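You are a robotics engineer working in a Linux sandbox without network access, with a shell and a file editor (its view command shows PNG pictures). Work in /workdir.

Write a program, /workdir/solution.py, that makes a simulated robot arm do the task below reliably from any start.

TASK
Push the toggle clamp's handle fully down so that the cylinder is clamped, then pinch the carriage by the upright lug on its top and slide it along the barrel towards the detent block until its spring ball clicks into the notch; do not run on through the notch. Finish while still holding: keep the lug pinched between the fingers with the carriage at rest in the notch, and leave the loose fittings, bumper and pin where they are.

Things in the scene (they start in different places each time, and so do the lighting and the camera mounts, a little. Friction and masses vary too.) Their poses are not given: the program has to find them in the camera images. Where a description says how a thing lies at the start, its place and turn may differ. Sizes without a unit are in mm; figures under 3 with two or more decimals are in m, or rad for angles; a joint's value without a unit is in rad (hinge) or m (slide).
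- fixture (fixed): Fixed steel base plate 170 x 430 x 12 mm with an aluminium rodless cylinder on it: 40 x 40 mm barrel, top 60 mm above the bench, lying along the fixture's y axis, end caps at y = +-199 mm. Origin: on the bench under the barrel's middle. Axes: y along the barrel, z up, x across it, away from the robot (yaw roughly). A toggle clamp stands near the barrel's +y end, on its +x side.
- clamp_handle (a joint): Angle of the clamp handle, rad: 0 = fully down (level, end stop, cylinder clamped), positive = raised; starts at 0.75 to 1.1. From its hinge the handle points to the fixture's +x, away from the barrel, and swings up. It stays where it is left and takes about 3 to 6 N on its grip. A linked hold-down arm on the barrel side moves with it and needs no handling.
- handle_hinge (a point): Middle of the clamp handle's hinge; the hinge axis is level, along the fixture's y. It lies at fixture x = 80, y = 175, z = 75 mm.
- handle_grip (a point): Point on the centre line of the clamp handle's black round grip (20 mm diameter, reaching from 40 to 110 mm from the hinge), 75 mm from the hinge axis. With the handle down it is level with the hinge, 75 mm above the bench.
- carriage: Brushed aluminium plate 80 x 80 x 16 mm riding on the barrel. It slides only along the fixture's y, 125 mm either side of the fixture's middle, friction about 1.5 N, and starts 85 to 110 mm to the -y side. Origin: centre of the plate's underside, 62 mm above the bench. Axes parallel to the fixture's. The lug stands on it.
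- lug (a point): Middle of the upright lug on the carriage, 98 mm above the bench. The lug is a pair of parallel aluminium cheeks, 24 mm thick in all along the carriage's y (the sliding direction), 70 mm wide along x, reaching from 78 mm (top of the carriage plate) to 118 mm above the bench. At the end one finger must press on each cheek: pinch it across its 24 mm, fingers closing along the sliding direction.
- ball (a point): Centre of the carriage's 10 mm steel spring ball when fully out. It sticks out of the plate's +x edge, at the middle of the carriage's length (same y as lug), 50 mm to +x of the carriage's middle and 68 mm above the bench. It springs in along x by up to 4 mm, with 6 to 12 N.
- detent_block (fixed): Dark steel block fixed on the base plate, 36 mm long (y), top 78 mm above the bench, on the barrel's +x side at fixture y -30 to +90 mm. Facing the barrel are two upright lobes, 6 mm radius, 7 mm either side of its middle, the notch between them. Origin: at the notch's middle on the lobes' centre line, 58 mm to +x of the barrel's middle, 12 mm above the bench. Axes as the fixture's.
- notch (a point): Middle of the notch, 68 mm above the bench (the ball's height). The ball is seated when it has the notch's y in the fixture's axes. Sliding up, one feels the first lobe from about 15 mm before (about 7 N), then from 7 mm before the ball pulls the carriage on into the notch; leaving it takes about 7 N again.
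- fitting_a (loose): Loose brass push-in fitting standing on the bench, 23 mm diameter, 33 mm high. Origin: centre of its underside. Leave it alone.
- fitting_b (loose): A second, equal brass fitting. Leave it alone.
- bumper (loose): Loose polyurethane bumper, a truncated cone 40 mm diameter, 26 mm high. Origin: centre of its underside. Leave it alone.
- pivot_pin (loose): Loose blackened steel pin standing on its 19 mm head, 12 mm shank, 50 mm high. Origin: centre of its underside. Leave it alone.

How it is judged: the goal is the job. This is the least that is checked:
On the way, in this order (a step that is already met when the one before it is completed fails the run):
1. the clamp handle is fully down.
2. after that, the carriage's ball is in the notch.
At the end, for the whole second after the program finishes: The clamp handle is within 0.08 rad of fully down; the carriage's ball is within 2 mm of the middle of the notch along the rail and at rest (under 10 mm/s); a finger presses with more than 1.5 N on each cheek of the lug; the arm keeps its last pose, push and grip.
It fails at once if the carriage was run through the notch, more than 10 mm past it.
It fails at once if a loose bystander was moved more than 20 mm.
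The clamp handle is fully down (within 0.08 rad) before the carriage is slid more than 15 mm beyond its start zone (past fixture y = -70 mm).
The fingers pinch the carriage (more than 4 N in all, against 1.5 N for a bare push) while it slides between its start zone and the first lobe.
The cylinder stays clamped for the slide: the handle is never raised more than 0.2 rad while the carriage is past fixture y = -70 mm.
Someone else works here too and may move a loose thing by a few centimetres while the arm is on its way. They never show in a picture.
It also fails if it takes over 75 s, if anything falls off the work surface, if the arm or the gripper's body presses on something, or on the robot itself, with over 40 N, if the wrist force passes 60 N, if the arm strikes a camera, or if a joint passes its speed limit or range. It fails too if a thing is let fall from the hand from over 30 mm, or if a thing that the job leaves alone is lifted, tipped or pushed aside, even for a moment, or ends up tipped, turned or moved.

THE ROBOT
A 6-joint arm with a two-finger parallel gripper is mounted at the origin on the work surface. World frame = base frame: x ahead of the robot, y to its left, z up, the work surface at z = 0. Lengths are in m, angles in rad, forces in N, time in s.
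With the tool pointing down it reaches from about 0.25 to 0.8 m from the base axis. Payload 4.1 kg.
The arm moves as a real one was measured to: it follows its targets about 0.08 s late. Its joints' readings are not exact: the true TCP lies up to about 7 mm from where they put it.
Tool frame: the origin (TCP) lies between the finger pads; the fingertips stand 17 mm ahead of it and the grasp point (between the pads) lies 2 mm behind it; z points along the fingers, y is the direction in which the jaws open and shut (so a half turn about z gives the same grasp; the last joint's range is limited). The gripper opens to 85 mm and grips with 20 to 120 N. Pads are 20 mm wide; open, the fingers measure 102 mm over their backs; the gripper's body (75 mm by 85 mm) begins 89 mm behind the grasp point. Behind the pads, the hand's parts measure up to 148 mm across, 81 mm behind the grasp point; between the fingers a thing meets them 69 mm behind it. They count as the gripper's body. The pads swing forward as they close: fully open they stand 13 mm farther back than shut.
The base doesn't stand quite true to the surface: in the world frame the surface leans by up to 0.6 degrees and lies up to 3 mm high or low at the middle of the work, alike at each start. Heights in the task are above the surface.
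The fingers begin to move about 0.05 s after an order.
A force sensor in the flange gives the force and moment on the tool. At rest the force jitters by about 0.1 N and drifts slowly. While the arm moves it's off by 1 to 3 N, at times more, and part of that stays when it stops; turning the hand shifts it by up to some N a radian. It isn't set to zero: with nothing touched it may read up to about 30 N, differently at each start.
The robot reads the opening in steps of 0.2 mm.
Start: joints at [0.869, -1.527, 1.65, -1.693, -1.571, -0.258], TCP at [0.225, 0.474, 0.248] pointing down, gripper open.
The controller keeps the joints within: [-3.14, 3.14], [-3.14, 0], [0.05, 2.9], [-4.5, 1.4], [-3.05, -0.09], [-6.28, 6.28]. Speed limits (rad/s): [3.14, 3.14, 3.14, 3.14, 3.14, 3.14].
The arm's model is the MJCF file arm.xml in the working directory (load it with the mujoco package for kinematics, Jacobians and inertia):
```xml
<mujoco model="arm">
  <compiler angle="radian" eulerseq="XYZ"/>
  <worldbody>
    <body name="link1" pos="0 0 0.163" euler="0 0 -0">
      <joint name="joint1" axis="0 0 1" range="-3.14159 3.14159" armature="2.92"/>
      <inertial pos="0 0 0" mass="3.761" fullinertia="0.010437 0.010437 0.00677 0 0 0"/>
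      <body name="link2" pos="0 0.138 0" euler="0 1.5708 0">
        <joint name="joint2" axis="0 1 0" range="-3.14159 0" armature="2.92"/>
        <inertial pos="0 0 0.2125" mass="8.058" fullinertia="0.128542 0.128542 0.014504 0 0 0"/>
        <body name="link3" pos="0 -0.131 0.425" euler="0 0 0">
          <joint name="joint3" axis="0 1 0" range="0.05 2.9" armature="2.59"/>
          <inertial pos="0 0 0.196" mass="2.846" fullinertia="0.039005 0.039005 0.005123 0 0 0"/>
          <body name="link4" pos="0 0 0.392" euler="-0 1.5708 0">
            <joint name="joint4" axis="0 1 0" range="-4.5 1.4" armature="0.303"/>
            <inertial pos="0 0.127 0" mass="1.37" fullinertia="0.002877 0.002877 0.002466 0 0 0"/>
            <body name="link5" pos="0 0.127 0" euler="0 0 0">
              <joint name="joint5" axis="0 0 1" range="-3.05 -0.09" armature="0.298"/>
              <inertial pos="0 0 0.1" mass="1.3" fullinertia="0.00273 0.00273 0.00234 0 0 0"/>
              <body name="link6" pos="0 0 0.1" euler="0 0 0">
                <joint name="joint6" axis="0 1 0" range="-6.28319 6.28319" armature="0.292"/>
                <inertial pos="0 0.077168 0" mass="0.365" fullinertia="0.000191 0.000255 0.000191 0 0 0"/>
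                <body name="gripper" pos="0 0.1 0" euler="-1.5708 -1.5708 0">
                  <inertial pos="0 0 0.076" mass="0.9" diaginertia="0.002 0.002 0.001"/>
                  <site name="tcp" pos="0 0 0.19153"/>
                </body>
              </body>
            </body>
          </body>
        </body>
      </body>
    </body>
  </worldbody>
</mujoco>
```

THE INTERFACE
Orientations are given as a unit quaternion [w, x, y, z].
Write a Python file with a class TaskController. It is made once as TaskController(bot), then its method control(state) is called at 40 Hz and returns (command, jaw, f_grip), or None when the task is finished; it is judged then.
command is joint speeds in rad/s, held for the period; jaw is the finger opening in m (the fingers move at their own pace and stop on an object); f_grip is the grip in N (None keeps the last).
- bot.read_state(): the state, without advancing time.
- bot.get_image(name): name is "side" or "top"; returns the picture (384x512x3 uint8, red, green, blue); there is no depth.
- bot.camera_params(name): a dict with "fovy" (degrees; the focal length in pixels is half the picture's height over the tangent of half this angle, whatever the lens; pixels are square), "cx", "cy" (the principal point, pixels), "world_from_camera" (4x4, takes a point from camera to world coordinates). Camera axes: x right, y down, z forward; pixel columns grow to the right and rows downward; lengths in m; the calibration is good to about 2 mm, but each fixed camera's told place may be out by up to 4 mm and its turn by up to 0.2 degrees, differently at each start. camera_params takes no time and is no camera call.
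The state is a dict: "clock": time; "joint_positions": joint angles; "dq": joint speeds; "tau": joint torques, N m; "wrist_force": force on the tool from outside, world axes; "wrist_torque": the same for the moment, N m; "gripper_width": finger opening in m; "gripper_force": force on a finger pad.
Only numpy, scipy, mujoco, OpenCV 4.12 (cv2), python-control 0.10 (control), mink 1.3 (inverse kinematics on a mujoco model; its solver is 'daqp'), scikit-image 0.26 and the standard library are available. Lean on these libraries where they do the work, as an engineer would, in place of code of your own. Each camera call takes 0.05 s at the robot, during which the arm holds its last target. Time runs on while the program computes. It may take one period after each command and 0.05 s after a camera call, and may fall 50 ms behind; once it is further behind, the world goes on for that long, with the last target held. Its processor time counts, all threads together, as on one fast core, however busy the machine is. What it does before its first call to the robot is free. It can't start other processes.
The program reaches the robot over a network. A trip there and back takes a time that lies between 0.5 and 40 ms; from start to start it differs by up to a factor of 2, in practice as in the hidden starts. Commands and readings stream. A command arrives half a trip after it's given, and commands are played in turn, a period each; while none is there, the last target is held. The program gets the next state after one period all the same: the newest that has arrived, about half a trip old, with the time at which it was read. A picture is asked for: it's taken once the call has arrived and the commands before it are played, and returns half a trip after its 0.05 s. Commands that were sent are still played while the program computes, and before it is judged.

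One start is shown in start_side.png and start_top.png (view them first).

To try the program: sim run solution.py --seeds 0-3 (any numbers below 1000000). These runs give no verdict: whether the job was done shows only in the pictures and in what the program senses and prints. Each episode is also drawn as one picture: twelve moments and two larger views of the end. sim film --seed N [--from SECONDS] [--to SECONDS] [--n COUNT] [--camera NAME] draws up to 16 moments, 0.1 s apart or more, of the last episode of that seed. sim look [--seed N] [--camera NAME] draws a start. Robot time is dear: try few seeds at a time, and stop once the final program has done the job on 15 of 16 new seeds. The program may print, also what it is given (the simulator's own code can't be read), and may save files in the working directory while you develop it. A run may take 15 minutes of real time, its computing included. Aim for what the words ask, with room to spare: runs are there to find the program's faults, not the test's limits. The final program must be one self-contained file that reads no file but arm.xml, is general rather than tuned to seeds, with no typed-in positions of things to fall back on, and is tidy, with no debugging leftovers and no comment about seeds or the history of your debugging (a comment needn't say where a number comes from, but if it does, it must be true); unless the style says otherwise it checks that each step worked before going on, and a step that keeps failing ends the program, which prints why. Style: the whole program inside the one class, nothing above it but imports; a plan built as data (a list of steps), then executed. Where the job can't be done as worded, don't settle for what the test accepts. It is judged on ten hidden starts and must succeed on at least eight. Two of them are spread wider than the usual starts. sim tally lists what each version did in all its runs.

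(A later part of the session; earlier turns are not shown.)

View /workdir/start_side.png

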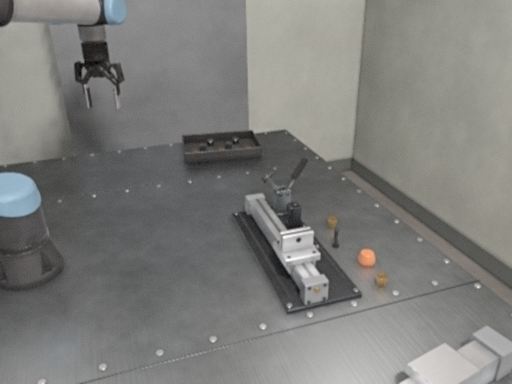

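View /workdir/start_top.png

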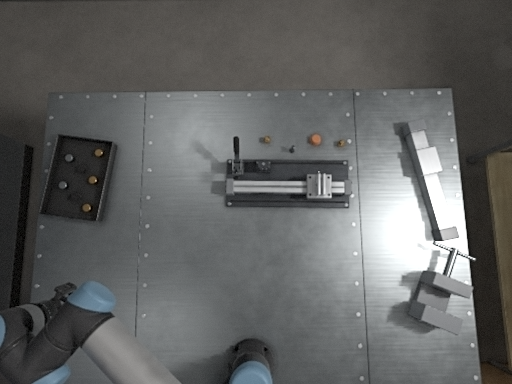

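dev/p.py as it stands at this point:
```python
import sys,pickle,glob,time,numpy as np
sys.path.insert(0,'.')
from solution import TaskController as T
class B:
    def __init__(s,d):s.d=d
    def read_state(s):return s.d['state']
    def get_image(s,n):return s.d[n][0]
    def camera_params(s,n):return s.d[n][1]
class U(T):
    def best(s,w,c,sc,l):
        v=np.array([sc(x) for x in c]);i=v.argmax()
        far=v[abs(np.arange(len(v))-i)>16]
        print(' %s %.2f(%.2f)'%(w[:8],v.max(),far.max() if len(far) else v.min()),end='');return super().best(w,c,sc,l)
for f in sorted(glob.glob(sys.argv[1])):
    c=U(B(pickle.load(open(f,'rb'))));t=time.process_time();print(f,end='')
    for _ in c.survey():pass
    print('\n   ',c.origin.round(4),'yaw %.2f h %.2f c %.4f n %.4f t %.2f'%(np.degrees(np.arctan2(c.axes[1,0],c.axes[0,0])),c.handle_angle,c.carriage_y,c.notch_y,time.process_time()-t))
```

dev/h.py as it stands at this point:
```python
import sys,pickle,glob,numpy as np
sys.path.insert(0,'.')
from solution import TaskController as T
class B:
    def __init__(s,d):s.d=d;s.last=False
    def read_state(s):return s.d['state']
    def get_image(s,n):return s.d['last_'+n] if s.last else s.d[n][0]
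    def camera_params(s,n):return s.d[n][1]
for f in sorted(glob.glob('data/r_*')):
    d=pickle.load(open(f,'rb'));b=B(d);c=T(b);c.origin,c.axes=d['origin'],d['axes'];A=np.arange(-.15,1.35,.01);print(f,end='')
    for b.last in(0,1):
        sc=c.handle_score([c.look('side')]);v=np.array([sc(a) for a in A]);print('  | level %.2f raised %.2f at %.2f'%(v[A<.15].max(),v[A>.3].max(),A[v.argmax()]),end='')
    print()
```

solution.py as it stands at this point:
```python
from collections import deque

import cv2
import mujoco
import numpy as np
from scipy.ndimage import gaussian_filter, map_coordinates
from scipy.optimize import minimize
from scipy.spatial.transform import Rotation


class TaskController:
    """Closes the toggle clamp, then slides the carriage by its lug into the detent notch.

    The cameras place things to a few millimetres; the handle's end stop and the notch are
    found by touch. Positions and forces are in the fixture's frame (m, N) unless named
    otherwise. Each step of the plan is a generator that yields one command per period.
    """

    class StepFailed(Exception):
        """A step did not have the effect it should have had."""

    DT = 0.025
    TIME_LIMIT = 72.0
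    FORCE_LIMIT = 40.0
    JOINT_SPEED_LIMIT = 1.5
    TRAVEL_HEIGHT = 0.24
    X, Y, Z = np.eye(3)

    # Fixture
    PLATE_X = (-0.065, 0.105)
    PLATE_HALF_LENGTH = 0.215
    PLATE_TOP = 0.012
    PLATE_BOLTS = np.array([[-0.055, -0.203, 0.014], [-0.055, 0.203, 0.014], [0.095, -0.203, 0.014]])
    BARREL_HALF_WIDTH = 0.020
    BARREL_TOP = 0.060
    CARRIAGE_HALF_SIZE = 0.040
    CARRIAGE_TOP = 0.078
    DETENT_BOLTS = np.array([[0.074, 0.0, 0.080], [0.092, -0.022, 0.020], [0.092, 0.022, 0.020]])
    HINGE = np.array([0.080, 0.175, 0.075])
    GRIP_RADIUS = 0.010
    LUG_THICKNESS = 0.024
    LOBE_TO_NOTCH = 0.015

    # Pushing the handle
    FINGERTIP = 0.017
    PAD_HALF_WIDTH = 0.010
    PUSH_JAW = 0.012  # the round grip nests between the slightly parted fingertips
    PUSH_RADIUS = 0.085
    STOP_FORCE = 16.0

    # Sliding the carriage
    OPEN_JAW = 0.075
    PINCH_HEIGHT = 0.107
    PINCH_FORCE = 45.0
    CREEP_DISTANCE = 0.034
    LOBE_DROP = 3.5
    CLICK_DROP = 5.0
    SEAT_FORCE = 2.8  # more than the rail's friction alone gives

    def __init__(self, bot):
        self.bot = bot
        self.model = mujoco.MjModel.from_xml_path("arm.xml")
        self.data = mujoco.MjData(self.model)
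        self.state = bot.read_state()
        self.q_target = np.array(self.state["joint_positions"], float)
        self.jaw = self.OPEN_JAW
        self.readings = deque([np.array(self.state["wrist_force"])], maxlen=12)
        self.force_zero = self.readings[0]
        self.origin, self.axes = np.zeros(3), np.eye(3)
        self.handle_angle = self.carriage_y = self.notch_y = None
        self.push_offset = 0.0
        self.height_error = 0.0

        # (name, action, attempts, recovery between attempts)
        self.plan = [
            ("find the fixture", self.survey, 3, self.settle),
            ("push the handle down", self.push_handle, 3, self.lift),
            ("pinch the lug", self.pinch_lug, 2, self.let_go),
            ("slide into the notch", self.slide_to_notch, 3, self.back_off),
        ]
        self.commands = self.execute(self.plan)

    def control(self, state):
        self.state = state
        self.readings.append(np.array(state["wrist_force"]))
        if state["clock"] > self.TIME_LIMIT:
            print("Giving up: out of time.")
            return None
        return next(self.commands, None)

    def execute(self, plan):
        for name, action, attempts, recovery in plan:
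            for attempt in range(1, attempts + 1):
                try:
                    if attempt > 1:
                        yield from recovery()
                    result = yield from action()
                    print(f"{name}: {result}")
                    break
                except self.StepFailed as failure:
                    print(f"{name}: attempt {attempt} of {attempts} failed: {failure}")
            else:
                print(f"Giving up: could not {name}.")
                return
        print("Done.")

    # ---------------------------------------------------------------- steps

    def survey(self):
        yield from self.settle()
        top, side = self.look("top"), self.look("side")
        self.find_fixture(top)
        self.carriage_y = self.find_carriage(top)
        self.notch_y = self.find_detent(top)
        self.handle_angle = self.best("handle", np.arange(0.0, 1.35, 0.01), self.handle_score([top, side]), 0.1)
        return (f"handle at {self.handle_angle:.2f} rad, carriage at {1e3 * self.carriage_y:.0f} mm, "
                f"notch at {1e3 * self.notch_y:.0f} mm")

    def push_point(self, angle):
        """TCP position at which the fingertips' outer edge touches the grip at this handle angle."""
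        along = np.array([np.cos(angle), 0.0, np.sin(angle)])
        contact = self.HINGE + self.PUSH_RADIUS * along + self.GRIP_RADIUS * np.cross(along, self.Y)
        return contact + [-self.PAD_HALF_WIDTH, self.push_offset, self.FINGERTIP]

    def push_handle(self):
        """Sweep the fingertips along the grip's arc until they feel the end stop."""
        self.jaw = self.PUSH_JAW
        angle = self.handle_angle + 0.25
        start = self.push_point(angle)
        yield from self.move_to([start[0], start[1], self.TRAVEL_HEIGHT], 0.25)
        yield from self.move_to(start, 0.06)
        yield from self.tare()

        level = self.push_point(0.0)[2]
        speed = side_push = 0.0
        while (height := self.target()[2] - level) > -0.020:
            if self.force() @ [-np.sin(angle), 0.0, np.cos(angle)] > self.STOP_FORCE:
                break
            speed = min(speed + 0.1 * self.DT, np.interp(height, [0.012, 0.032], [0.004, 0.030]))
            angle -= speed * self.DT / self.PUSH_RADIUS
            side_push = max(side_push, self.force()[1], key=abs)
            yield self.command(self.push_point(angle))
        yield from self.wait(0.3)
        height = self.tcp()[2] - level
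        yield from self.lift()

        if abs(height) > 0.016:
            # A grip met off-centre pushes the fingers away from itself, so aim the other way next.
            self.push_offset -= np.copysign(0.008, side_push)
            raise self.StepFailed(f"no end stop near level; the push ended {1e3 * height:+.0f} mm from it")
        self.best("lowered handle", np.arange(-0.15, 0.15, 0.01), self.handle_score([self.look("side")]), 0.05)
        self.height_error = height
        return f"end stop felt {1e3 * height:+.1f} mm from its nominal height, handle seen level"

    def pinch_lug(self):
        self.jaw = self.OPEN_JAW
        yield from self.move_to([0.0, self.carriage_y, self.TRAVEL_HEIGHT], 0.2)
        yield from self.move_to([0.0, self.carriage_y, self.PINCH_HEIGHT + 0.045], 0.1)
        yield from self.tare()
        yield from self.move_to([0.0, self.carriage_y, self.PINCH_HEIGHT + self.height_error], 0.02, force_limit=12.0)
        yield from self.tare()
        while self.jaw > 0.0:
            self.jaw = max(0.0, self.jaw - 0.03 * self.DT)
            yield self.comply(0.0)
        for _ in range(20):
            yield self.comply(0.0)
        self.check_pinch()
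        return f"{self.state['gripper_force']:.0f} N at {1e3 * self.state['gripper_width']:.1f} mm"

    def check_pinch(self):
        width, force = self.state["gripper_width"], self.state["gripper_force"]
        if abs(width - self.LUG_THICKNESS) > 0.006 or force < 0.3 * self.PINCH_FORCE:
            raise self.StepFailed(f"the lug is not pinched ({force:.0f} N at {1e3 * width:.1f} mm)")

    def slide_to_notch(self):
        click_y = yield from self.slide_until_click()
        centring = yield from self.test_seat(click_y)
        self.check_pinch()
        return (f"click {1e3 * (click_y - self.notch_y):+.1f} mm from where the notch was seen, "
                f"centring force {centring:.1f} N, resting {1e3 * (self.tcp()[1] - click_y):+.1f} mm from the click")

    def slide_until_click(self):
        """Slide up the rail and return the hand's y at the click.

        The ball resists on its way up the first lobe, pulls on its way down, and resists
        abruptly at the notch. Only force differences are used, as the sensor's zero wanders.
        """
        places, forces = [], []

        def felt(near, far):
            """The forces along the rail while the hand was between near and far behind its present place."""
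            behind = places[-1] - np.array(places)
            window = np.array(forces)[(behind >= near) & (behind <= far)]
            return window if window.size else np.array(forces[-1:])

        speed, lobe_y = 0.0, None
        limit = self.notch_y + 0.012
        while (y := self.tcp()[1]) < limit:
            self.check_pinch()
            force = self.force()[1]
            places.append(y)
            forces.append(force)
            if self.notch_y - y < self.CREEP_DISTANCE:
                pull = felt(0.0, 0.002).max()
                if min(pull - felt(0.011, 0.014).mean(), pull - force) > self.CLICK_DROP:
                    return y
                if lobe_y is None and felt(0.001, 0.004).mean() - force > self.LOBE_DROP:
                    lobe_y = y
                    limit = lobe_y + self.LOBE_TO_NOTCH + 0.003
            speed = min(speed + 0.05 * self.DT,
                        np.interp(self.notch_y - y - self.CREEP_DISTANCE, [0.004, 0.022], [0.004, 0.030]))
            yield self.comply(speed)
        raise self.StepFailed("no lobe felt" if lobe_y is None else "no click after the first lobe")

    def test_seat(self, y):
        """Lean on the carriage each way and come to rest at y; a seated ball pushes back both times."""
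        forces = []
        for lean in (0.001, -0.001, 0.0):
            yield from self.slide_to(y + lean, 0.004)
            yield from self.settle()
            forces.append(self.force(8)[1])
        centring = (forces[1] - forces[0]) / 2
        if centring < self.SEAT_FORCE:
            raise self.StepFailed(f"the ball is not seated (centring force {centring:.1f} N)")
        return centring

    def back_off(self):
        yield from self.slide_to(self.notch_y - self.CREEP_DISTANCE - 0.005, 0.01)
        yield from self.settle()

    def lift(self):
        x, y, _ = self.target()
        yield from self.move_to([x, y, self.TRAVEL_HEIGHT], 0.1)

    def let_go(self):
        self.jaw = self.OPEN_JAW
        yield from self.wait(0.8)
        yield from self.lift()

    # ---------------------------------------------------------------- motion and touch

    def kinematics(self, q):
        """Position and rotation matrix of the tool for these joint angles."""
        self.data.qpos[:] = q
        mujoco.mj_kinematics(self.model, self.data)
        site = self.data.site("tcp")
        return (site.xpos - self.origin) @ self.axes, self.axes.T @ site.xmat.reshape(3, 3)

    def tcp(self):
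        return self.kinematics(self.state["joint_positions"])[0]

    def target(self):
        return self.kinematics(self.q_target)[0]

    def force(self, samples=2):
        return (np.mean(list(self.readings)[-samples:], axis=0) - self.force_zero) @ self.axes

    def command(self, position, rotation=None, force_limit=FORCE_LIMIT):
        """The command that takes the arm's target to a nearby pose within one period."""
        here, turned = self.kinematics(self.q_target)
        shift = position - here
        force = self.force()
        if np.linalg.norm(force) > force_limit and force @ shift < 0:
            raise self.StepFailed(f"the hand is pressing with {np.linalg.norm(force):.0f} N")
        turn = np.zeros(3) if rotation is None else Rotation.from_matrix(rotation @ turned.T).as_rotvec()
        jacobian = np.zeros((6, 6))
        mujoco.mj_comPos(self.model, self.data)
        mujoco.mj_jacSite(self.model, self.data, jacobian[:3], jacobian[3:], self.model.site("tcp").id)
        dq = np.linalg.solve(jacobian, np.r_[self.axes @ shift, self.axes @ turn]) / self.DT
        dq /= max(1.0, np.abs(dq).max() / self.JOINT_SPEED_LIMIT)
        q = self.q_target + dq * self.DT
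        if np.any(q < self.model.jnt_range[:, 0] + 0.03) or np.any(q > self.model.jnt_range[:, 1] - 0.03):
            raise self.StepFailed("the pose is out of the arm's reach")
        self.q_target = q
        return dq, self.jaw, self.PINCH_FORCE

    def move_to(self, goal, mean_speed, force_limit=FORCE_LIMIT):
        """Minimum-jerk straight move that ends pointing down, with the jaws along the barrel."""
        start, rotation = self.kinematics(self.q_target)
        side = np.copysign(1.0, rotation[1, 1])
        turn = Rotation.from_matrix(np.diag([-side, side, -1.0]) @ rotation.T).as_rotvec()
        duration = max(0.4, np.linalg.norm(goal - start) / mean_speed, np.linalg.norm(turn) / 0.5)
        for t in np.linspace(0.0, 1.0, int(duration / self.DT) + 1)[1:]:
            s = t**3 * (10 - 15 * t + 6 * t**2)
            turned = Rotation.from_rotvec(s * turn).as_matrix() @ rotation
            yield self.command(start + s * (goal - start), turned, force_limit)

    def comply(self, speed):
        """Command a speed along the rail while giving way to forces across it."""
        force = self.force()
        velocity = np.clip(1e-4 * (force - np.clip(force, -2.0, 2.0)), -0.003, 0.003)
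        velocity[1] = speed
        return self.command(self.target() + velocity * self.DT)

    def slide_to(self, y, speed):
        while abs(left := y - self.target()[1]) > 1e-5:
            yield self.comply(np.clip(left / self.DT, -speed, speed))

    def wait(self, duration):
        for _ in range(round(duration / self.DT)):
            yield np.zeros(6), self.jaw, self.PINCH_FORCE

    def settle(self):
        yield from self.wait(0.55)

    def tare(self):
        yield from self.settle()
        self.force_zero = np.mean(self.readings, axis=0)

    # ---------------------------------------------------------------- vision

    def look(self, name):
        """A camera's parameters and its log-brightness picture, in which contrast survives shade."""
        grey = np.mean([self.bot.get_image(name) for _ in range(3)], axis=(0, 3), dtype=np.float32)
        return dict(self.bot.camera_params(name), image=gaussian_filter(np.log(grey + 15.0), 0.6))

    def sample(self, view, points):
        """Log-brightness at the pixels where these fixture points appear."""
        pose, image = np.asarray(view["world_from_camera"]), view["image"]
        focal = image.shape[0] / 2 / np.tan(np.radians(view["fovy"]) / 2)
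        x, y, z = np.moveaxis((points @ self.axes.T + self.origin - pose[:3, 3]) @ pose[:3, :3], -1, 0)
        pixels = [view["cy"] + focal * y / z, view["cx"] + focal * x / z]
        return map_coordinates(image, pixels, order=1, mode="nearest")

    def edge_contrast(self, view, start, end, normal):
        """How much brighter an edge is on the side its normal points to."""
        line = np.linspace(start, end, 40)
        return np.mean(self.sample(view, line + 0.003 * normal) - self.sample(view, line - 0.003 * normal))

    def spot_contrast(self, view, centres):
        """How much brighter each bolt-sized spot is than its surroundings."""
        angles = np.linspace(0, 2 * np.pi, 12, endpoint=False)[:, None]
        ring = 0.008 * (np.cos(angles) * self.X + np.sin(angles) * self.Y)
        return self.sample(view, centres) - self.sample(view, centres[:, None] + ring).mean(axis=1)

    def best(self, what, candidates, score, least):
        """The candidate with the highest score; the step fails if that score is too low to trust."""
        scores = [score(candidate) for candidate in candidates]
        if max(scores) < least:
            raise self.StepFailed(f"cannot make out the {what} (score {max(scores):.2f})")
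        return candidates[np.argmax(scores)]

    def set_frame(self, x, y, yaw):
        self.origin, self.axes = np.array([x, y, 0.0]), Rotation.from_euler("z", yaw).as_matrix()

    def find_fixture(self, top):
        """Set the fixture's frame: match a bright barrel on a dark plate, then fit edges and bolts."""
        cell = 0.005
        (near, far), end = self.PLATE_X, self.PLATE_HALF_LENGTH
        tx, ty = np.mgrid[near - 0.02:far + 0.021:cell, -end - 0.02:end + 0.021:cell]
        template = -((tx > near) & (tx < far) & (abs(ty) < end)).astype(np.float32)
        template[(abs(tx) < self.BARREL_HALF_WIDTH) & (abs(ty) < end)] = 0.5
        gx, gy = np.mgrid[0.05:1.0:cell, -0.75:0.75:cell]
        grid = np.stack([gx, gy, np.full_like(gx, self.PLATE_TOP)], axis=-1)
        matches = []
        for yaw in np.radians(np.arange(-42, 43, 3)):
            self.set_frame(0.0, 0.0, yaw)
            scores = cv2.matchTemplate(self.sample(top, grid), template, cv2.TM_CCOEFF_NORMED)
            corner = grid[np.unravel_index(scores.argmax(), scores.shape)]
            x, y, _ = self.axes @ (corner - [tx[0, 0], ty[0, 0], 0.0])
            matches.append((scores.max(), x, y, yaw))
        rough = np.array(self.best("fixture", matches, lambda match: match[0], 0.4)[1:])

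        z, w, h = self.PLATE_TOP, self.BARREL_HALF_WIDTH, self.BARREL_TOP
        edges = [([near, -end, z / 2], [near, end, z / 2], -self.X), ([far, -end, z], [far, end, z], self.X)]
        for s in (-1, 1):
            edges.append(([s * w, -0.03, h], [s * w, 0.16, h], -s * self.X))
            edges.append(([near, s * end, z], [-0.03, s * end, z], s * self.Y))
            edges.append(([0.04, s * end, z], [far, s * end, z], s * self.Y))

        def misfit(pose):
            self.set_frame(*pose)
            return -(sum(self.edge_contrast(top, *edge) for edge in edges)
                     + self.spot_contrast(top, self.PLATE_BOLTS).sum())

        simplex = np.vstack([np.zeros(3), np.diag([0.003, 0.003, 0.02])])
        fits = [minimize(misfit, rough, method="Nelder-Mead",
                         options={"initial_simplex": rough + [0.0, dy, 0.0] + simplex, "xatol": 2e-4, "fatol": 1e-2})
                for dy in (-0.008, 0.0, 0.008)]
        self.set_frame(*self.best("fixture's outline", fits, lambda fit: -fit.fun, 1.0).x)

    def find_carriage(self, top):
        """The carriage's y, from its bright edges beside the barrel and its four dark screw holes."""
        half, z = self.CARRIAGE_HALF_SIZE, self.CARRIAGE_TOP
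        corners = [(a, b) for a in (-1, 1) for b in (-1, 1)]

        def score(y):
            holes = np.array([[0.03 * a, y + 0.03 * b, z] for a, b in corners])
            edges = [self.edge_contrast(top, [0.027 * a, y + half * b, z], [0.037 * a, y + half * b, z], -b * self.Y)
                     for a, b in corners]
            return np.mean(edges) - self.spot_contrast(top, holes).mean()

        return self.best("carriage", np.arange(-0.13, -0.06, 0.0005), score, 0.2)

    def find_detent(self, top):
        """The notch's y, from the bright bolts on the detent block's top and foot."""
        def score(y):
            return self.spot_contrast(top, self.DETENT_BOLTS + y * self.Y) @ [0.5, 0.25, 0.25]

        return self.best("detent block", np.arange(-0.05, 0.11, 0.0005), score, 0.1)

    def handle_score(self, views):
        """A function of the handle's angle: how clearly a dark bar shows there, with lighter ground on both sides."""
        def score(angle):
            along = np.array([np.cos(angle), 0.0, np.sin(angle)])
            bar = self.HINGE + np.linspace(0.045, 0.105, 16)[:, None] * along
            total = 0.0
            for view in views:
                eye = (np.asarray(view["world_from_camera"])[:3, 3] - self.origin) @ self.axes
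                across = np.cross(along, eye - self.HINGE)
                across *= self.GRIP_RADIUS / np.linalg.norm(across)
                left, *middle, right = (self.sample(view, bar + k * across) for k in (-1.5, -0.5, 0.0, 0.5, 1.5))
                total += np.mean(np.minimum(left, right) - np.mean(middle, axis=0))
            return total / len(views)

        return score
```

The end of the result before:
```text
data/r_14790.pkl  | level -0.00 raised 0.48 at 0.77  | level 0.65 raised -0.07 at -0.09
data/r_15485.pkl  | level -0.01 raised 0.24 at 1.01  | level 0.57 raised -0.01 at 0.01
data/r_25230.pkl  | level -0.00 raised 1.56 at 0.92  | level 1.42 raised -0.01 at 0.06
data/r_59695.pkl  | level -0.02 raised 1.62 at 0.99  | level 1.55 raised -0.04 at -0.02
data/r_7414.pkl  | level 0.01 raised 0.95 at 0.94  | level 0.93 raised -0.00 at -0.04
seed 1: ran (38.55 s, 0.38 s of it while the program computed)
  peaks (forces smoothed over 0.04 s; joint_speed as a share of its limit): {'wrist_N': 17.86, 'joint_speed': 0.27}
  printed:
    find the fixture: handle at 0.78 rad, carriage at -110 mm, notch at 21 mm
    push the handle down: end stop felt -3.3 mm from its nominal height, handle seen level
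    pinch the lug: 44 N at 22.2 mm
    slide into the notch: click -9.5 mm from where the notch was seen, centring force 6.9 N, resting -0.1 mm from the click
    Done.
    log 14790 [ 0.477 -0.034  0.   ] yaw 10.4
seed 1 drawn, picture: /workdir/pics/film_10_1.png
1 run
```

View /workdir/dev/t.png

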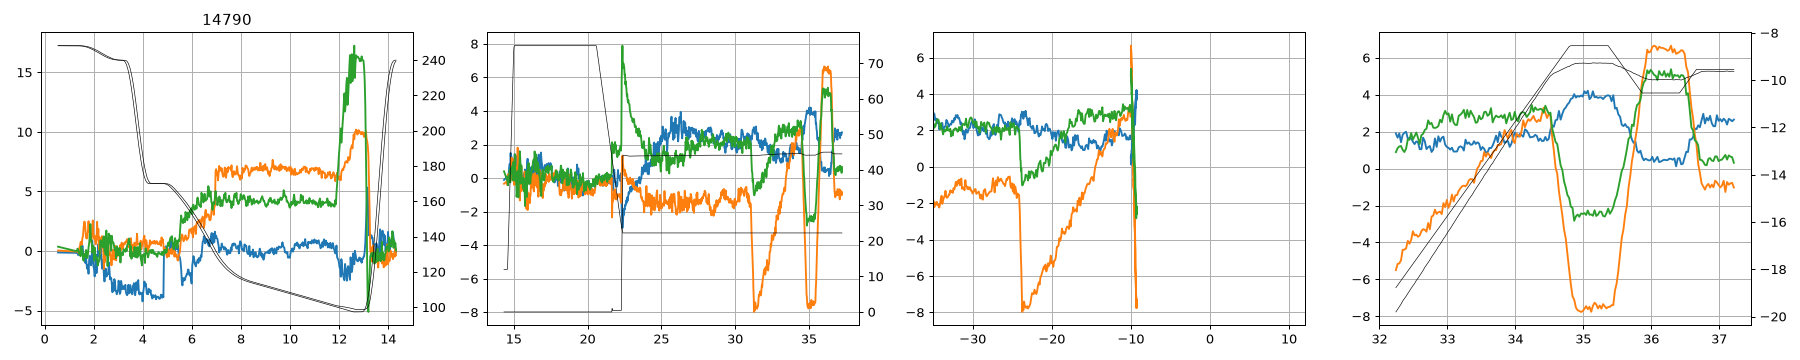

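```bash
cd /workdir; sed -e 's/self.push_offset = 0.0$/self.push_offset = 0.014; self.n=0/' -e 's/if centring < self.SEAT_FORCE:/self.n+=1\n        if self.n==1 or centring < self.SEAT_FORCE:/' solution.py | cat - dev/tail.py > dev/inject.py; sim run dev/inject.py --seeds 1; sed -n 1,215p solution.py
```

```text
seed 1: ran (65.09 s, 0.12 s of it while the program computed)
  peaks (forces smoothed over 0.04 s; joint_speed as a share of its limit): {'wrist_N': 20.4, 'joint_speed': 0.27}
  printed:
    find the fixture: handle at 0.78 rad, carriage at -110 mm, notch at 21 mm
    push the handle down: attempt 1 of 3 failed: no end stop near level; the push ended -19 mm from it
    push the handle down: end stop felt +4.8 mm from its nominal height, handle seen level
    pinch the lug: 44 N at 21.8 mm
    slide into the notch: attempt 1 of 3 failed: the ball is not seated (centring force 6.4 N)
    slide into the notch: click -9.6 mm from where the notch was seen, centring force 6.6 N, resting -0.1 mm from the click
    Done.
    log 14790 [ 0.477 -0.034  0.   ] yaw 10.4
seed 1 drawn, picture: /workdir/pics/film_11_1.png
1 run
from collections import deque

import cv2
import mujoco
import numpy as np
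from scipy.ndimage import gaussian_filter, map_coordinates
from scipy.optimize import minimize
from scipy.spatial.transform import Rotation


class TaskController:
    """Closes the toggle clamp, then slides the carriage by its lug into the detent notch.

    The cameras place things to a few millimetres; the handle's end stop and the notch are
    found by touch. Positions and forces are in the fixture's frame (m, N) unless named
    otherwise. Each step of the plan is a generator that yields one command per period.
    """

    class StepFailed(Exception):
        """A step did not have the effect it should have had."""

    DT = 0.025
    TIME_LIMIT = 72.0
    FORCE_LIMIT = 40.0
    JOINT_SPEED_LIMIT = 1.5
    TRAVEL_HEIGHT = 0.24
    X, Y, Z = np.eye(3)

    # Fixture
    PLATE_X = (-0.065, 0.105)
    PLATE_HALF_LENGTH = 0.215
    PLATE_TOP = 0.012
    PLATE_BOLTS = np.array([[-0.055, -0.203, 0.014], [-0.055, 0.203, 0.014], [0.095, -0.203, 0.014]])
    BARREL_HALF_WIDTH = 0.020
    BARREL_TOP = 0.060
    CARRIAGE_HALF_SIZE = 0.040
    CARRIAGE_TOP = 0.078
    DETENT_BOLTS = np.array([[0.074, 0.0, 0.080], [0.092, -0.022, 0.020], [0.092, 0.022, 0.020]])
    HINGE = np.array([0.080, 0.175, 0.075])
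    GRIP_RADIUS = 0.010
    LUG_THICKNESS = 0.024
    LOBE_TO_NOTCH = 0.015

    # Pushing the handle
    FINGERTIP = 0.017
    PAD_HALF_WIDTH = 0.010
    PUSH_JAW = 0.012  # the round grip nests between the slightly parted fingertips
    PUSH_RADIUS = 0.085
    STOP_FORCE = 16.0

    # Sliding the carriage
    OPEN_JAW = 0.075
    PINCH_HEIGHT = 0.107
    PINCH_FORCE = 45.0
    CREEP_DISTANCE = 0.034
    LOBE_DROP = 3.5
    CLICK_DROP = 5.0
    SEAT_FORCE = 2.8  # more than the rail's friction alone gives

    def __init__(self, bot):
        self.bot = bot
        self.model = mujoco.MjModel.from_xml_path("arm.xml")
        self.data = mujoco.MjData(self.model)
        self.state = bot.read_state()
        self.q_target = np.array(self.state["joint_positions"], float)
        self.jaw = self.OPEN_JAW
        self.readings = deque([np.array(self.state["wrist_force"])], maxlen=12)
        self.force_zero = self.readings[0]
        self.origin, self.axes = np.zeros(3), np.eye(3)
        self.handle_angle = self.carriage_y = self.notch_y = None
        self.push_offset = 0.0
        self.height_error = 0.0

        # (name, action, attempts, recovery between attempts)
        self.plan = [
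            ("find the fixture", self.survey, 3, self.settle),
            ("push the handle down", self.push_handle, 3, self.lift),
            ("pinch the lug", self.pinch_lug, 2, self.let_go),
            ("slide into the notch", self.slide_to_notch, 3, self.back_off),
        ]
        self.commands = self.execute(self.plan)

    def control(self, state):
        self.state = state
        self.readings.append(np.array(state["wrist_force"]))
        if state["clock"] > self.TIME_LIMIT:
            print("Giving up: out of time.")
            return None
        return next(self.commands, None)

    def execute(self, plan):
        for name, action, attempts, recovery in plan:
            for attempt in range(1, attempts + 1):
                try:
                    if attempt > 1:
                        yield from recovery()
                    result = yield from action()
                    print(f"{name}: {result}")
                    break
                except self.StepFailed as failure:
                    print(f"{name}: attempt {attempt} of {attempts} failed: {failure}")
            else:
                print(f"Giving up: could not {name}.")
                return
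        print("Done.")

    # ---------------------------------------------------------------- steps

    def survey(self):
        yield from self.settle()
        top, side = self.look("top"), self.look("side")
        self.find_fixture(top)
        self.carriage_y = self.find_carriage(top)
        self.notch_y = self.find_detent(top)
        self.handle_angle = self.best("handle", np.arange(0.0, 1.35, 0.01), self.handle_score([top, side]), 0.1)
        return (f"handle at {self.handle_angle:.2f} rad, carriage at {1e3 * self.carriage_y:.0f} mm, "
                f"notch at {1e3 * self.notch_y:.0f} mm")

    def push_point(self, angle):
        """TCP position at which the fingertips' outer edge touches the grip at this handle angle."""
        along = np.array([np.cos(angle), 0.0, np.sin(angle)])
        contact = self.HINGE + self.PUSH_RADIUS * along + self.GRIP_RADIUS * np.cross(along, self.Y)
        return contact + [-self.PAD_HALF_WIDTH, self.push_offset, self.FINGERTIP]

    def push_handle(self):
        """Sweep the fingertips along the grip's arc until they feel the end stop."""
        self.jaw = self.PUSH_JAW
        angle = self.handle_angle + 0.25
        start = self.push_point(angle)
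        yield from self.move_to([start[0], start[1], self.TRAVEL_HEIGHT], 0.25)
        yield from self.move_to(start, 0.06)
        yield from self.tare()

        level = self.push_point(0.0)[2]
        speed = side_push = 0.0
        while (height := self.target()[2] - level) > -0.020:
            if self.force() @ [-np.sin(angle), 0.0, np.cos(angle)] > self.STOP_FORCE:
                break
            speed = min(speed + 0.1 * self.DT, np.interp(height, [0.012, 0.032], [0.004, 0.030]))
            angle -= speed * self.DT / self.PUSH_RADIUS
            side_push = max(side_push, self.force()[1], key=abs)
            yield self.command(self.push_point(angle))
        yield from self.wait(0.3)
        height = self.tcp()[2] - level
        yield from self.lift()

        if abs(height) > 0.016:
            # A grip met off-centre pushes the fingers away from itself, so aim the other way next.
            self.push_offset -= np.copysign(0.008, side_push)
            raise self.StepFailed(f"no end stop near level; the push ended {1e3 * height:+.0f} mm from it")
        self.best("lowered handle", np.arange(-0.15, 0.15, 0.01), self.handle_score([self.look("side")]), 0.05)
        self.height_error = height
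        return f"end stop felt {1e3 * height:+.1f} mm from its nominal height, handle seen level"

    def pinch_lug(self):
        self.jaw = self.OPEN_JAW
        yield from self.move_to([0.0, self.carriage_y, self.TRAVEL_HEIGHT], 0.2)
        yield from self.move_to([0.0, self.carriage_y, self.PINCH_HEIGHT + 0.045], 0.1)
        yield from self.tare()
        yield from self.move_to([0.0, self.carriage_y, self.PINCH_HEIGHT + self.height_error], 0.02, force_limit=12.0)
        yield from self.tare()
        while self.jaw > 0.0:
            self.jaw = max(0.0, self.jaw - 0.03 * self.DT)
            yield self.comply(0.0)
        for _ in range(20):
            yield self.comply(0.0)
        self.check_pinch()
        return f"{self.state['gripper_force']:.0f} N at {1e3 * self.state['gripper_width']:.1f} mm"

    def check_pinch(self):
        width, force = self.state["gripper_width"], self.state["gripper_force"]
        if abs(width - self.LUG_THICKNESS) > 0.006 or force < 0.3 * self.PINCH_FORCE:
            raise self.StepFailed(f"the lug is not pinched ({force:.0f} N at {1e3 * width:.1f} mm)")

    def slide_to_notch(self):
        click_y = yield from self.slide_until_click()
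        centring = yield from self.test_seat(click_y)
        self.check_pinch()
        return (f"click {1e3 * (click_y - self.notch_y):+.1f} mm from where the notch was seen, "
                f"centring force {centring:.1f} N, resting {1e3 * (self.tcp()[1] - click_y):+.1f} mm from the click")

    def slide_until_click(self):
        """Slide up the rail and return the hand's y at the click.

        The ball resists on its way up the first lobe, pulls on its way down, and resists
        abruptly at the notch. Only force differences are used, as the sensor's zero wanders.
        """
        places, forces = [], []

        def felt(near, far):
            """The forces along the rail while the hand was between near and far behind its present place."""
            behind = places[-1] - np.array(places)
            window = np.array(forces)[(behind >= near) & (behind <= far)]
            return window if window.size else np.array(forces[-1:])

        speed, lobe_y = 0.0, None
        limit = self.notch_y + 0.012
        while (y := self.tcp()[1]) < limit:
            self.check_pinch()
            force = self.force()[1]
            places.append(y)
            forces.append(force)
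            if self.notch_y - y < self.CREEP_DISTANCE:
                pull = felt(0.0, 0.002).max()
                if min(pull - felt(0.011, 0.014).mean(), pull - force) > self.CLICK_DROP:
                    return y
                if lobe_y is None and felt(0.001, 0.004).mean() - force > self.LOBE_DROP:
                    lobe_y = y
                    limit = lobe_y + self.LOBE_TO_NOTCH + 0.003
            speed = min(speed + 0.05 * self.DT,
                        np.interp(self.notch_y - y - self.CREEP_DISTANCE, [0.004, 0.022], [0.004, 0.030]))
            yield self.comply(speed)
        raise self.StepFailed("no lobe felt" if lobe_y is None else "no click after the first lobe")

    def test_seat(self, y):
```

```bash
cd /workdir; python - <<'E'
s=open('solution.py').read()
def rep(a,b):
    global s
    assert s.count(a)==1,a
    s=s.replace(a,b)
rep('''        height = self.tcp()[2] - level
        yield from self.lift()
''','''        height = self.tcp()[2] - level
        yield from self.move_to(self.target() + 0.06 * self.Z, 0.06)
''')
rep("The cameras place things to a few millimetres;","The cameras place things to about a centimetre;")
open('solution.py','w').write(s)
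E
sim run solution.py --seeds 100-105
```

```text
seed 100: ran (40.41 s, 0.33 s of it while the program computed)
  peaks (forces smoothed over 0.04 s; joint_speed as a share of its limit): {'wrist_N': 20.38, 'joint_speed': 0.26}
  printed:
    find the fixture: handle at 0.99 rad, carriage at -105 mm, notch at 42 mm
    push the handle down: end stop felt +5.5 mm from its nominal height, handle seen level
    pinch the lug: 44 N at 21.8 mm
    slide into the notch: click +3.3 mm from where the notch was seen, centring force 6.0 N, resting -0.1 mm from the click
    Done.
seed 101: ran (40.53 s, 0.36 s of it while the program computed)
  peaks (forces smoothed over 0.04 s; joint_speed as a share of its limit): {'wrist_N': 20.42, 'joint_speed': 0.25}
  printed:
    find the fixture: handle at 1.09 rad, carriage at -105 mm, notch at 81 mm
    push the handle down: end stop felt +3.8 mm from its nominal height, handle seen level
    pinch the lug: 44 N at 21.8 mm
    slide into the notch: click -2.7 mm from where the notch was seen, centring force 6.4 N, resting -0.1 mm from the click
    Done.
seed 102: ran (34.53 s, 0.33 s of it while the program computed)
  peaks (forces smoothed over 0.04 s; joint_speed as a share of its limit): {'wrist_N': 20.83, 'joint_speed': 0.31}
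  printed:
    find the fixture: handle at 1.08 rad, carriage at -105 mm, notch at 25 mm
    push the handle down: attempt 1 of 3 failed: cannot make out the lowered handle (score 0.03)
    push the handle down: attempt 2 of 3 failed: cannot make out the lowered handle (score 0.03)
    push the handle down: attempt 3 of 3 failed: cannot make out the lowered handle (score 0.03)
    Giving up: could not push the handle down.
seed 103: ran (34.46 s, 0.39 s of it while the program computed)
  peaks (forces smoothed over 0.04 s; joint_speed as a share of its limit): {'wrist_N': 21.16, 'joint_speed': 0.31}
  printed:
    find the fixture: handle at 1.02 rad, carriage at -99 mm, notch at -19 mm
    push the handle down: end stop felt +5.8 mm from its nominal height, handle seen level
    pinch the lug: 44 N at 21.8 mm
    slide into the notch: click -9.2 mm from where the notch was seen, centring force 6.8 N, resting -0.1 mm from the click
    Done.
seed 104: ran (39.33 s, 0.3 s of it while the program computed)
  peaks (forces smoothed over 0.04 s; joint_speed as a share of its limit): {'wrist_N': 21.18, 'joint_speed': 0.22}
  printed:
    find the fixture: handle at 0.91 rad, carriage at -90 mm, notch at 59 mm
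    push the handle down: end stop felt +5.0 mm from its nominal height, handle seen level
    pinch the lug: 44 N at 21.8 mm
    slide into the notch: click -0.9 mm from where the notch was seen, centring force 6.5 N, resting -0.1 mm from the click
    Done.
seed 105: ran (35.05 s, 0.33 s of it while the program computed)
  peaks (forces smoothed over 0.04 s; joint_speed as a share of its limit): {'wrist_N': 21.4, 'joint_speed': 0.21}
  printed:
    find the fixture: handle at 0.97 rad, carriage at -104 mm, notch at -5 mm
    push the handle down: end stop felt +7.1 mm from its nominal height, handle seen level
    pinch the lug: 44 N at 21.8 mm
    slide into the notch: click -8.0 mm from where the notch was seen, centring force 6.7 N, resting -0.1 mm from the click
    Done.
seed 100 drawn, picture: /workdir/pics/film_17_100.png
seed 101 drawn, picture: /workdir/pics/film_17_101.png
seed 102 drawn, picture: /workdir/pics/film_17_102.png
seed 103 drawn, picture: /workdir/pics/film_17_103.png
seed 104 drawn, picture: /workdir/pics/film_17_104.png
seed 105 drawn, picture: /workdir/pics/film_17_105.png
6 run
```

View /workdir/pics/film_17_102.png

```bash
cd /workdir; sed -e 's/self.push_handle, 3/self.push_handle, 1/' solution.py | cat - dev/tail.py > dev/inject.py; sim run dev/inject.py --seeds 102 | tee dev/out; python dev/p.py 'data/r_*'; python dev/h.py
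cat > dev/o.py <<'E'
import sys,pickle,cv2,numpy as np,glob
def proj(c,P):
    T=c['world_from_camera'];p=(P-T[:3,3])@T[:3,:3];f=192/np.tan(np.radians(c['fovy'])/2)
    return p[...,:2]/p[...,2:]*f+[c['cx'],c['cy']]
O=[]
for f in sorted(glob.glob('data/r_*')):
    d=pickle.load(open(f,'rb'));P=np.array([[.08,.175,.075],[.12,.175,.075],[.19,.175,.075],[-.055,.203,.014]])@d['axes'].T+d['origin']
    uv=proj(d['side'][1],P);u,v=uv[0].astype(int)-[50,45]
    im=cv2.resize(d['last_side'][v:v+85,u:u+100],None,fx=6,fy=6,interpolation=cv2.INTER_CUBIC)
    for p in uv:cv2.circle(im,tuple(int(x) for x in((p-[u,v]+.5)*6)),3,(255,0,0),-1)
    cv2.putText(im,f,(5,20),0,.6,(255,255,0));O.append(im)
cv2.imwrite('dev/s.png',np.vstack([np.hstack(O[:3]),np.hstack(O[3:6])])[...,::-1])
E
python dev/o.py
```

View /workdir/dev/s.png

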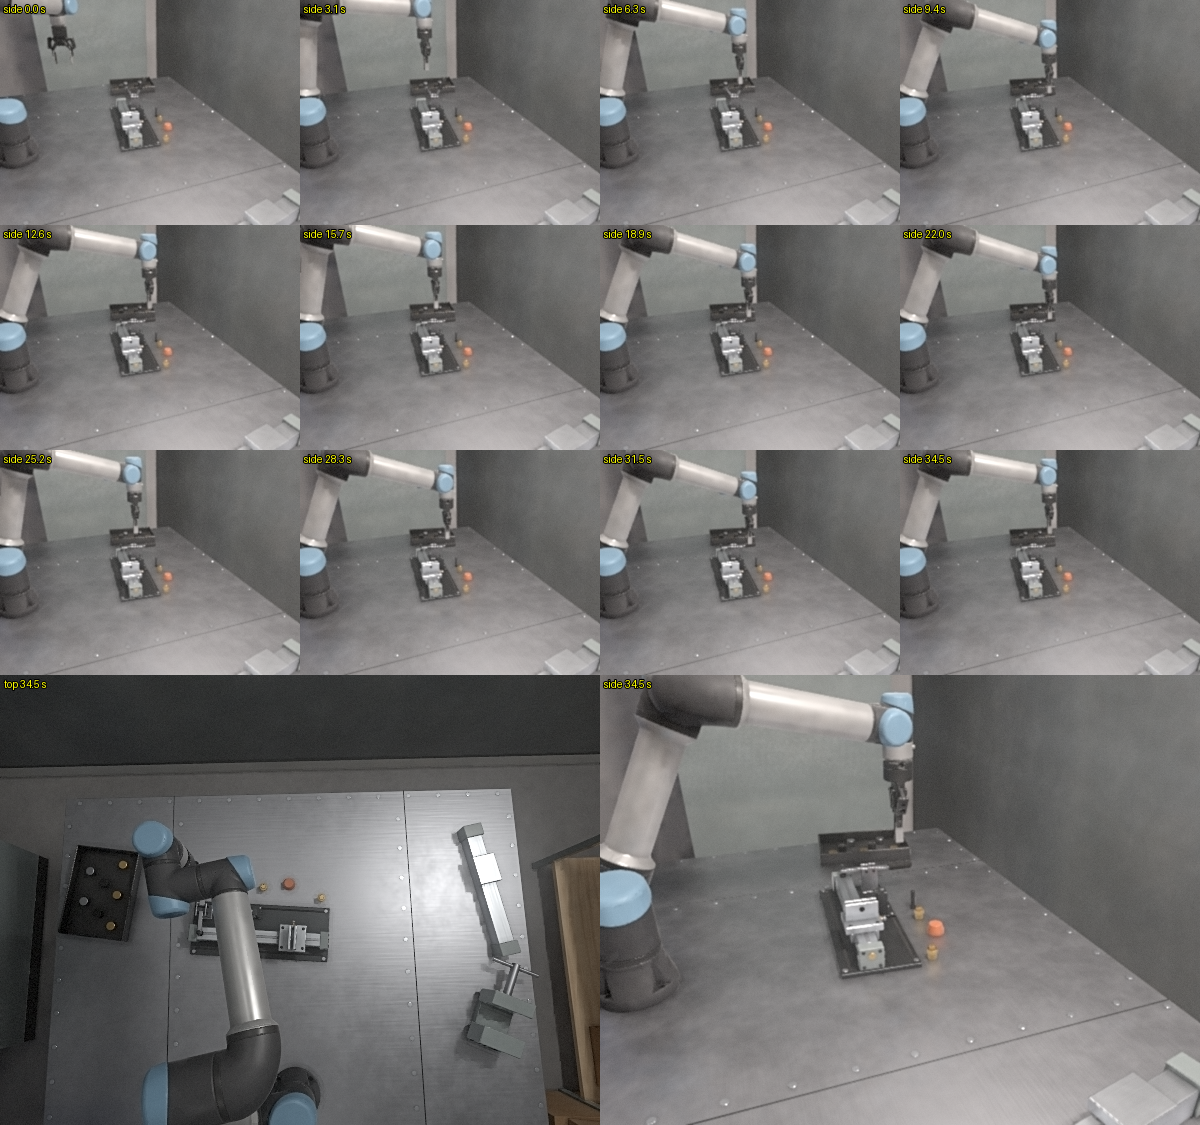

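```text
seed 102: ran (14.04 s, 0.32 s of it while the program computed)
  peaks (forces smoothed over 0.04 s; joint_speed as a share of its limit): {'wrist_N': 20.62, 'joint_speed': 0.17}
  printed:
    find the fixture: handle at 1.08 rad, carriage at -105 mm, notch at 25 mm
    push the handle down: attempt 1 of 1 failed: cannot make out the lowered handle (score 0.03)
    Giving up: could not push the handle down.
    log 85810 [0.47  0.104 0.   ] yaw -4.6
seed 102 drawn, picture: /workdir/pics/film_18_102.png
1 run
data/r_14790.pkl fixture 0.75(0.18) fixture' 4.31(4.31) carriage 0.94(0.19) detent b 0.38(0.10) handle 0.70(0.25)
    [ 0.4767 -0.0337  0.    ] yaw 10.39 h 0.78 c -0.1100 n 0.0205 t 0.61
data/r_15485.pkl fixture 0.76(0.26) fixture' 5.27(2.72) carriage 1.15(0.32) detent b 0.37(0.08) handle 0.47(0.11)
    [0.4995 0.0053 0.    ] yaw -9.82 h 1.02 c -0.0965 n 0.0150 t 0.62
data/r_25230.pkl fixture 0.79(0.39) fixture' 5.31(2.98) carriage 1.06(0.34) detent b 0.58(0.22) handle 1.38(0.26)
    [ 0.5523 -0.0308  0.    ] yaw -9.51 h 0.92 c -0.0940 n 0.0570 t 0.62
data/r_59695.pkl fixture 0.76(0.14) fixture' 5.58(3.14) carriage 1.05(0.24) detent b 0.51(0.14) handle 1.48(0.29)
    [ 0.4245 -0.1777  0.    ] yaw 1.91 h 1.00 c -0.1070 n 0.0220 t 0.62
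data/r_7414.pkl fixture 0.80(0.30) fixture' 5.60(5.60) carriage 1.03(0.27) detent b 0.51(0.10) handle 0.92(0.20)
    [ 0.5309 -0.0965  0.    ] yaw -11.21 h 0.93 c -0.0875 n 0.0790 t 0.52
data/r_85810.pkl fixture 0.75(0.15) fixture' 4.84(2.65) carriage 0.92(0.23) detent b 0.38(0.09) handle 0.50(0.18)
    [0.4703 0.104  0.    ] yaw -4.60 h 1.08 c -0.1060 n 0.0250 t 0.63
data/r_14790.pkl  | level -0.00 raised 0.48 at 0.77  | level 0.64 raised -0.07 at -0.10
data/r_15485.pkl  | level -0.01 raised 0.24 at 1.01  | level 0.57 raised -0.01 at 0.01
data/r_25230.pkl  | level -0.00 raised 1.56 at 0.92  | level 1.42 raised -0.01 at 0.06
data/r_59695.pkl  | level -0.02 raised 1.62 at 0.99  | level 1.55 raised -0.04 at -0.02
data/r_7414.pkl  | level 0.01 raised 0.95 at 0.94  | level 0.93 raised -0.00 at -0.04
data/r_85810.pkl  | level 0.01 raised 0.05 at 0.23  | level 0.03 raised 0.02 at 0.23
```

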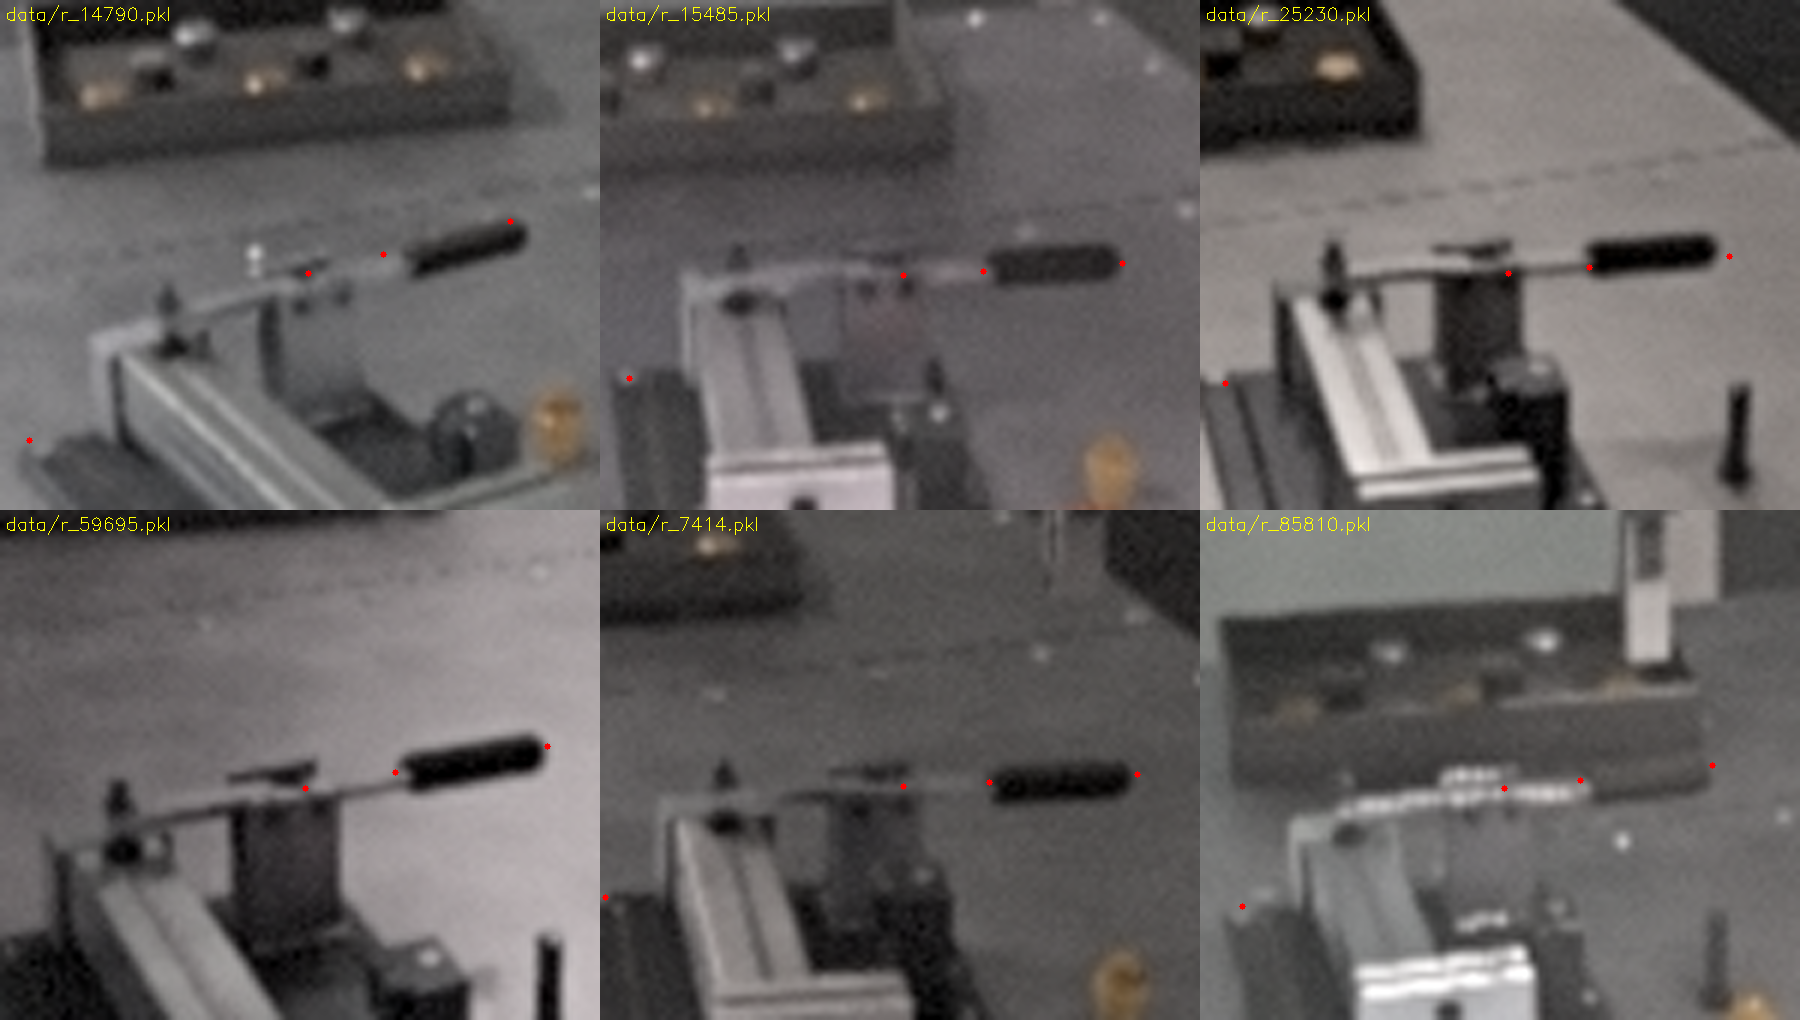

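```bash
cd /workdir; python - <<'E'
s=open('solution.py').read()
def rep(a,b):
    global s
    assert s.count(a)==1,a
    s=s.replace(a,b)
s=s[:s.index("\n    def handle_score")]
rep('top, side = self.look("top"), self.look("side")','top = self.look("top")')
a=s.index('        self.handle_angle = self.best');b=s.index("\n    def push_point")
s=s[:a]+'''        yaw = np.degrees(np.arctan2(self.axes[1, 0], self.axes[0, 0]))
        return (f"at ({self.origin[0]:.3f}, {self.origin[1]:.3f}) m, turned {yaw:.0f} deg, "
                f"carriage at {1e3 * self.carriage_y:.0f} mm, notch at {1e3 * self.notch_y:.0f} mm")
'''+s[b:]
rep("self.handle_angle = self.carriage_y","self.carriage_y")
rep("angle = self.handle_angle + 0.25","angle = self.SWEEP_START")
rep("    STOP_FORCE = 16.0\n","    SWEEP_START = 1.38  # rad, well above the raised handle\n    STOP_FORCE = 16.0  # far more than it takes to move the handle\n")
rep('''        self.best("lowered handle", np.arange(-0.15, 0.15, 0.01), self.handle_score([self.look("side")]), 0.05)\n''','')
rep(', handle seen level','')
open('solution.py','w').write(s)
E
sim run solution.py --seeds 102; sim run solution.py --seeds 200-205
```

```text
seed 102: ran (37.11 s, 0.31 s of it while the program computed)
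  peaks (forces smoothed over 0.04 s; joint_speed as a share of its limit): {'wrist_N': 20.93, 'joint_speed': 0.22}
  printed:
    find the fixture: at (0.470, 0.104) m, turned -5 deg, carriage at -105 mm, notch at 25 mm
    push the handle down: end stop felt +7.0 mm from its nominal height
    pinch the lug: 44 N at 21.8 mm
    slide into the notch: click -4.9 mm from where the notch was seen, centring force 6.5 N, resting -0.1 mm from the click
    Done.
seed 102 drawn, picture: /workdir/pics/film_19_102.png
1 run
seed 200: ran (39.77 s, 0.32 s of it while the program computed)
  peaks (forces smoothed over 0.04 s; joint_speed as a share of its limit): {'wrist_N': 19.26, 'joint_speed': 0.21}
  printed:
    find the fixture: at (0.468, 0.039) m, turned -8 deg, carriage at -101 mm, notch at 36 mm
    push the handle down: end stop felt +5.2 mm from its nominal height
    pinch the lug: 44 N at 21.8 mm
    slide into the notch: click +2.2 mm from where the notch was seen, centring force 6.3 N, resting -0.0 mm from the click
    Done.
seed 201: ran (37.44 s, 0.3 s of it while the program computed)
  peaks (forces smoothed over 0.04 s; joint_speed as a share of its limit): {'wrist_N': 20.94, 'joint_speed': 0.3}
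  printed:
    find the fixture: at (0.526, -0.135) m, turned 2 deg, carriage at -87 mm, notch at 32 mm
    push the handle down: end stop felt +5.1 mm from its nominal height
    pinch the lug: 44 N at 21.8 mm
    slide into the notch: click -3.5 mm from where the notch was seen, centring force 5.9 N, resting -0.0 mm from the click
    Done.
seed 202: ran (37.89 s, 0.42 s of it while the program computed)
  peaks (forces smoothed over 0.04 s; joint_speed as a share of its limit): {'wrist_N': 20.83, 'joint_speed': 0.25}
  printed:
    find the fixture: at (0.513, -0.019) m, turned 4 deg, carriage at -87 mm, notch at 23 mm
    push the handle down: end stop felt +3.9 mm from its nominal height
    pinch the lug: 44 N at 22.0 mm
    slide into the notch: click -1.7 mm from where the notch was seen, centring force 6.1 N, resting -0.1 mm from the click
    Done.
seed 203: ran (37.93 s, 0.27 s of it while the program computed)
  peaks (forces smoothed over 0.04 s; joint_speed as a share of its limit): {'wrist_N': 21.38, 'joint_speed': 0.22}
  printed:
    find the fixture: at (0.505, -0.008) m, turned -6 deg, carriage at -88 mm, notch at 73 mm
    push the handle down: end stop felt +6.8 mm from its nominal height
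    pinch the lug: 44 N at 21.8 mm
    slide into the notch: click -5.6 mm from where the notch was seen, centring force 6.2 N, resting -0.1 mm from the click
    Done.
seed 204: ran (38.09 s, 0.37 s of it while the program computed)
  peaks (forces smoothed over 0.04 s; joint_speed as a share of its limit): {'wrist_N': 21.01, 'joint_speed': 0.24}
  printed:
    find the fixture: at (0.431, 0.138) m, turned -6 deg, carriage at -91 mm, notch at -6 mm
    push the handle down: end stop felt +4.5 mm from its nominal height
    pinch the lug: 44 N at 21.8 mm
    slide into the notch: click +1.4 mm from where the notch was seen, centring force 6.6 N, resting -0.0 mm from the click
    Done.
seed 205: ran (35.89 s, 0.37 s of it while the program computed)
  peaks (forces smoothed over 0.04 s; joint_speed as a share of its limit): {'wrist_N': 21.86, 'joint_speed': 0.32}
  printed:
    find the fixture: at (0.455, -0.187) m, turned -7 deg, carriage at -86 mm, notch at -15 mm
    push the handle down: end stop felt +4.9 mm from its nominal height
    pinch the lug: 44 N at 21.8 mm
    slide into the notch: click -4.6 mm from where the notch was seen, centring force 6.6 N, resting -0.1 mm from the click
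    Done.
seed 200 drawn, picture: /workdir/pics/film_25_200.png
seed 201 drawn, picture: /workdir/pics/film_25_201.png
seed 202 drawn, picture: /workdir/pics/film_25_202.png
seed 203 drawn, picture: /workdir/pics/film_25_203.png
seed 204 drawn, picture: /workdir/pics/film_25_204.png
seed 205 drawn, picture: /workdir/pics/film_25_205.png
6 run
```

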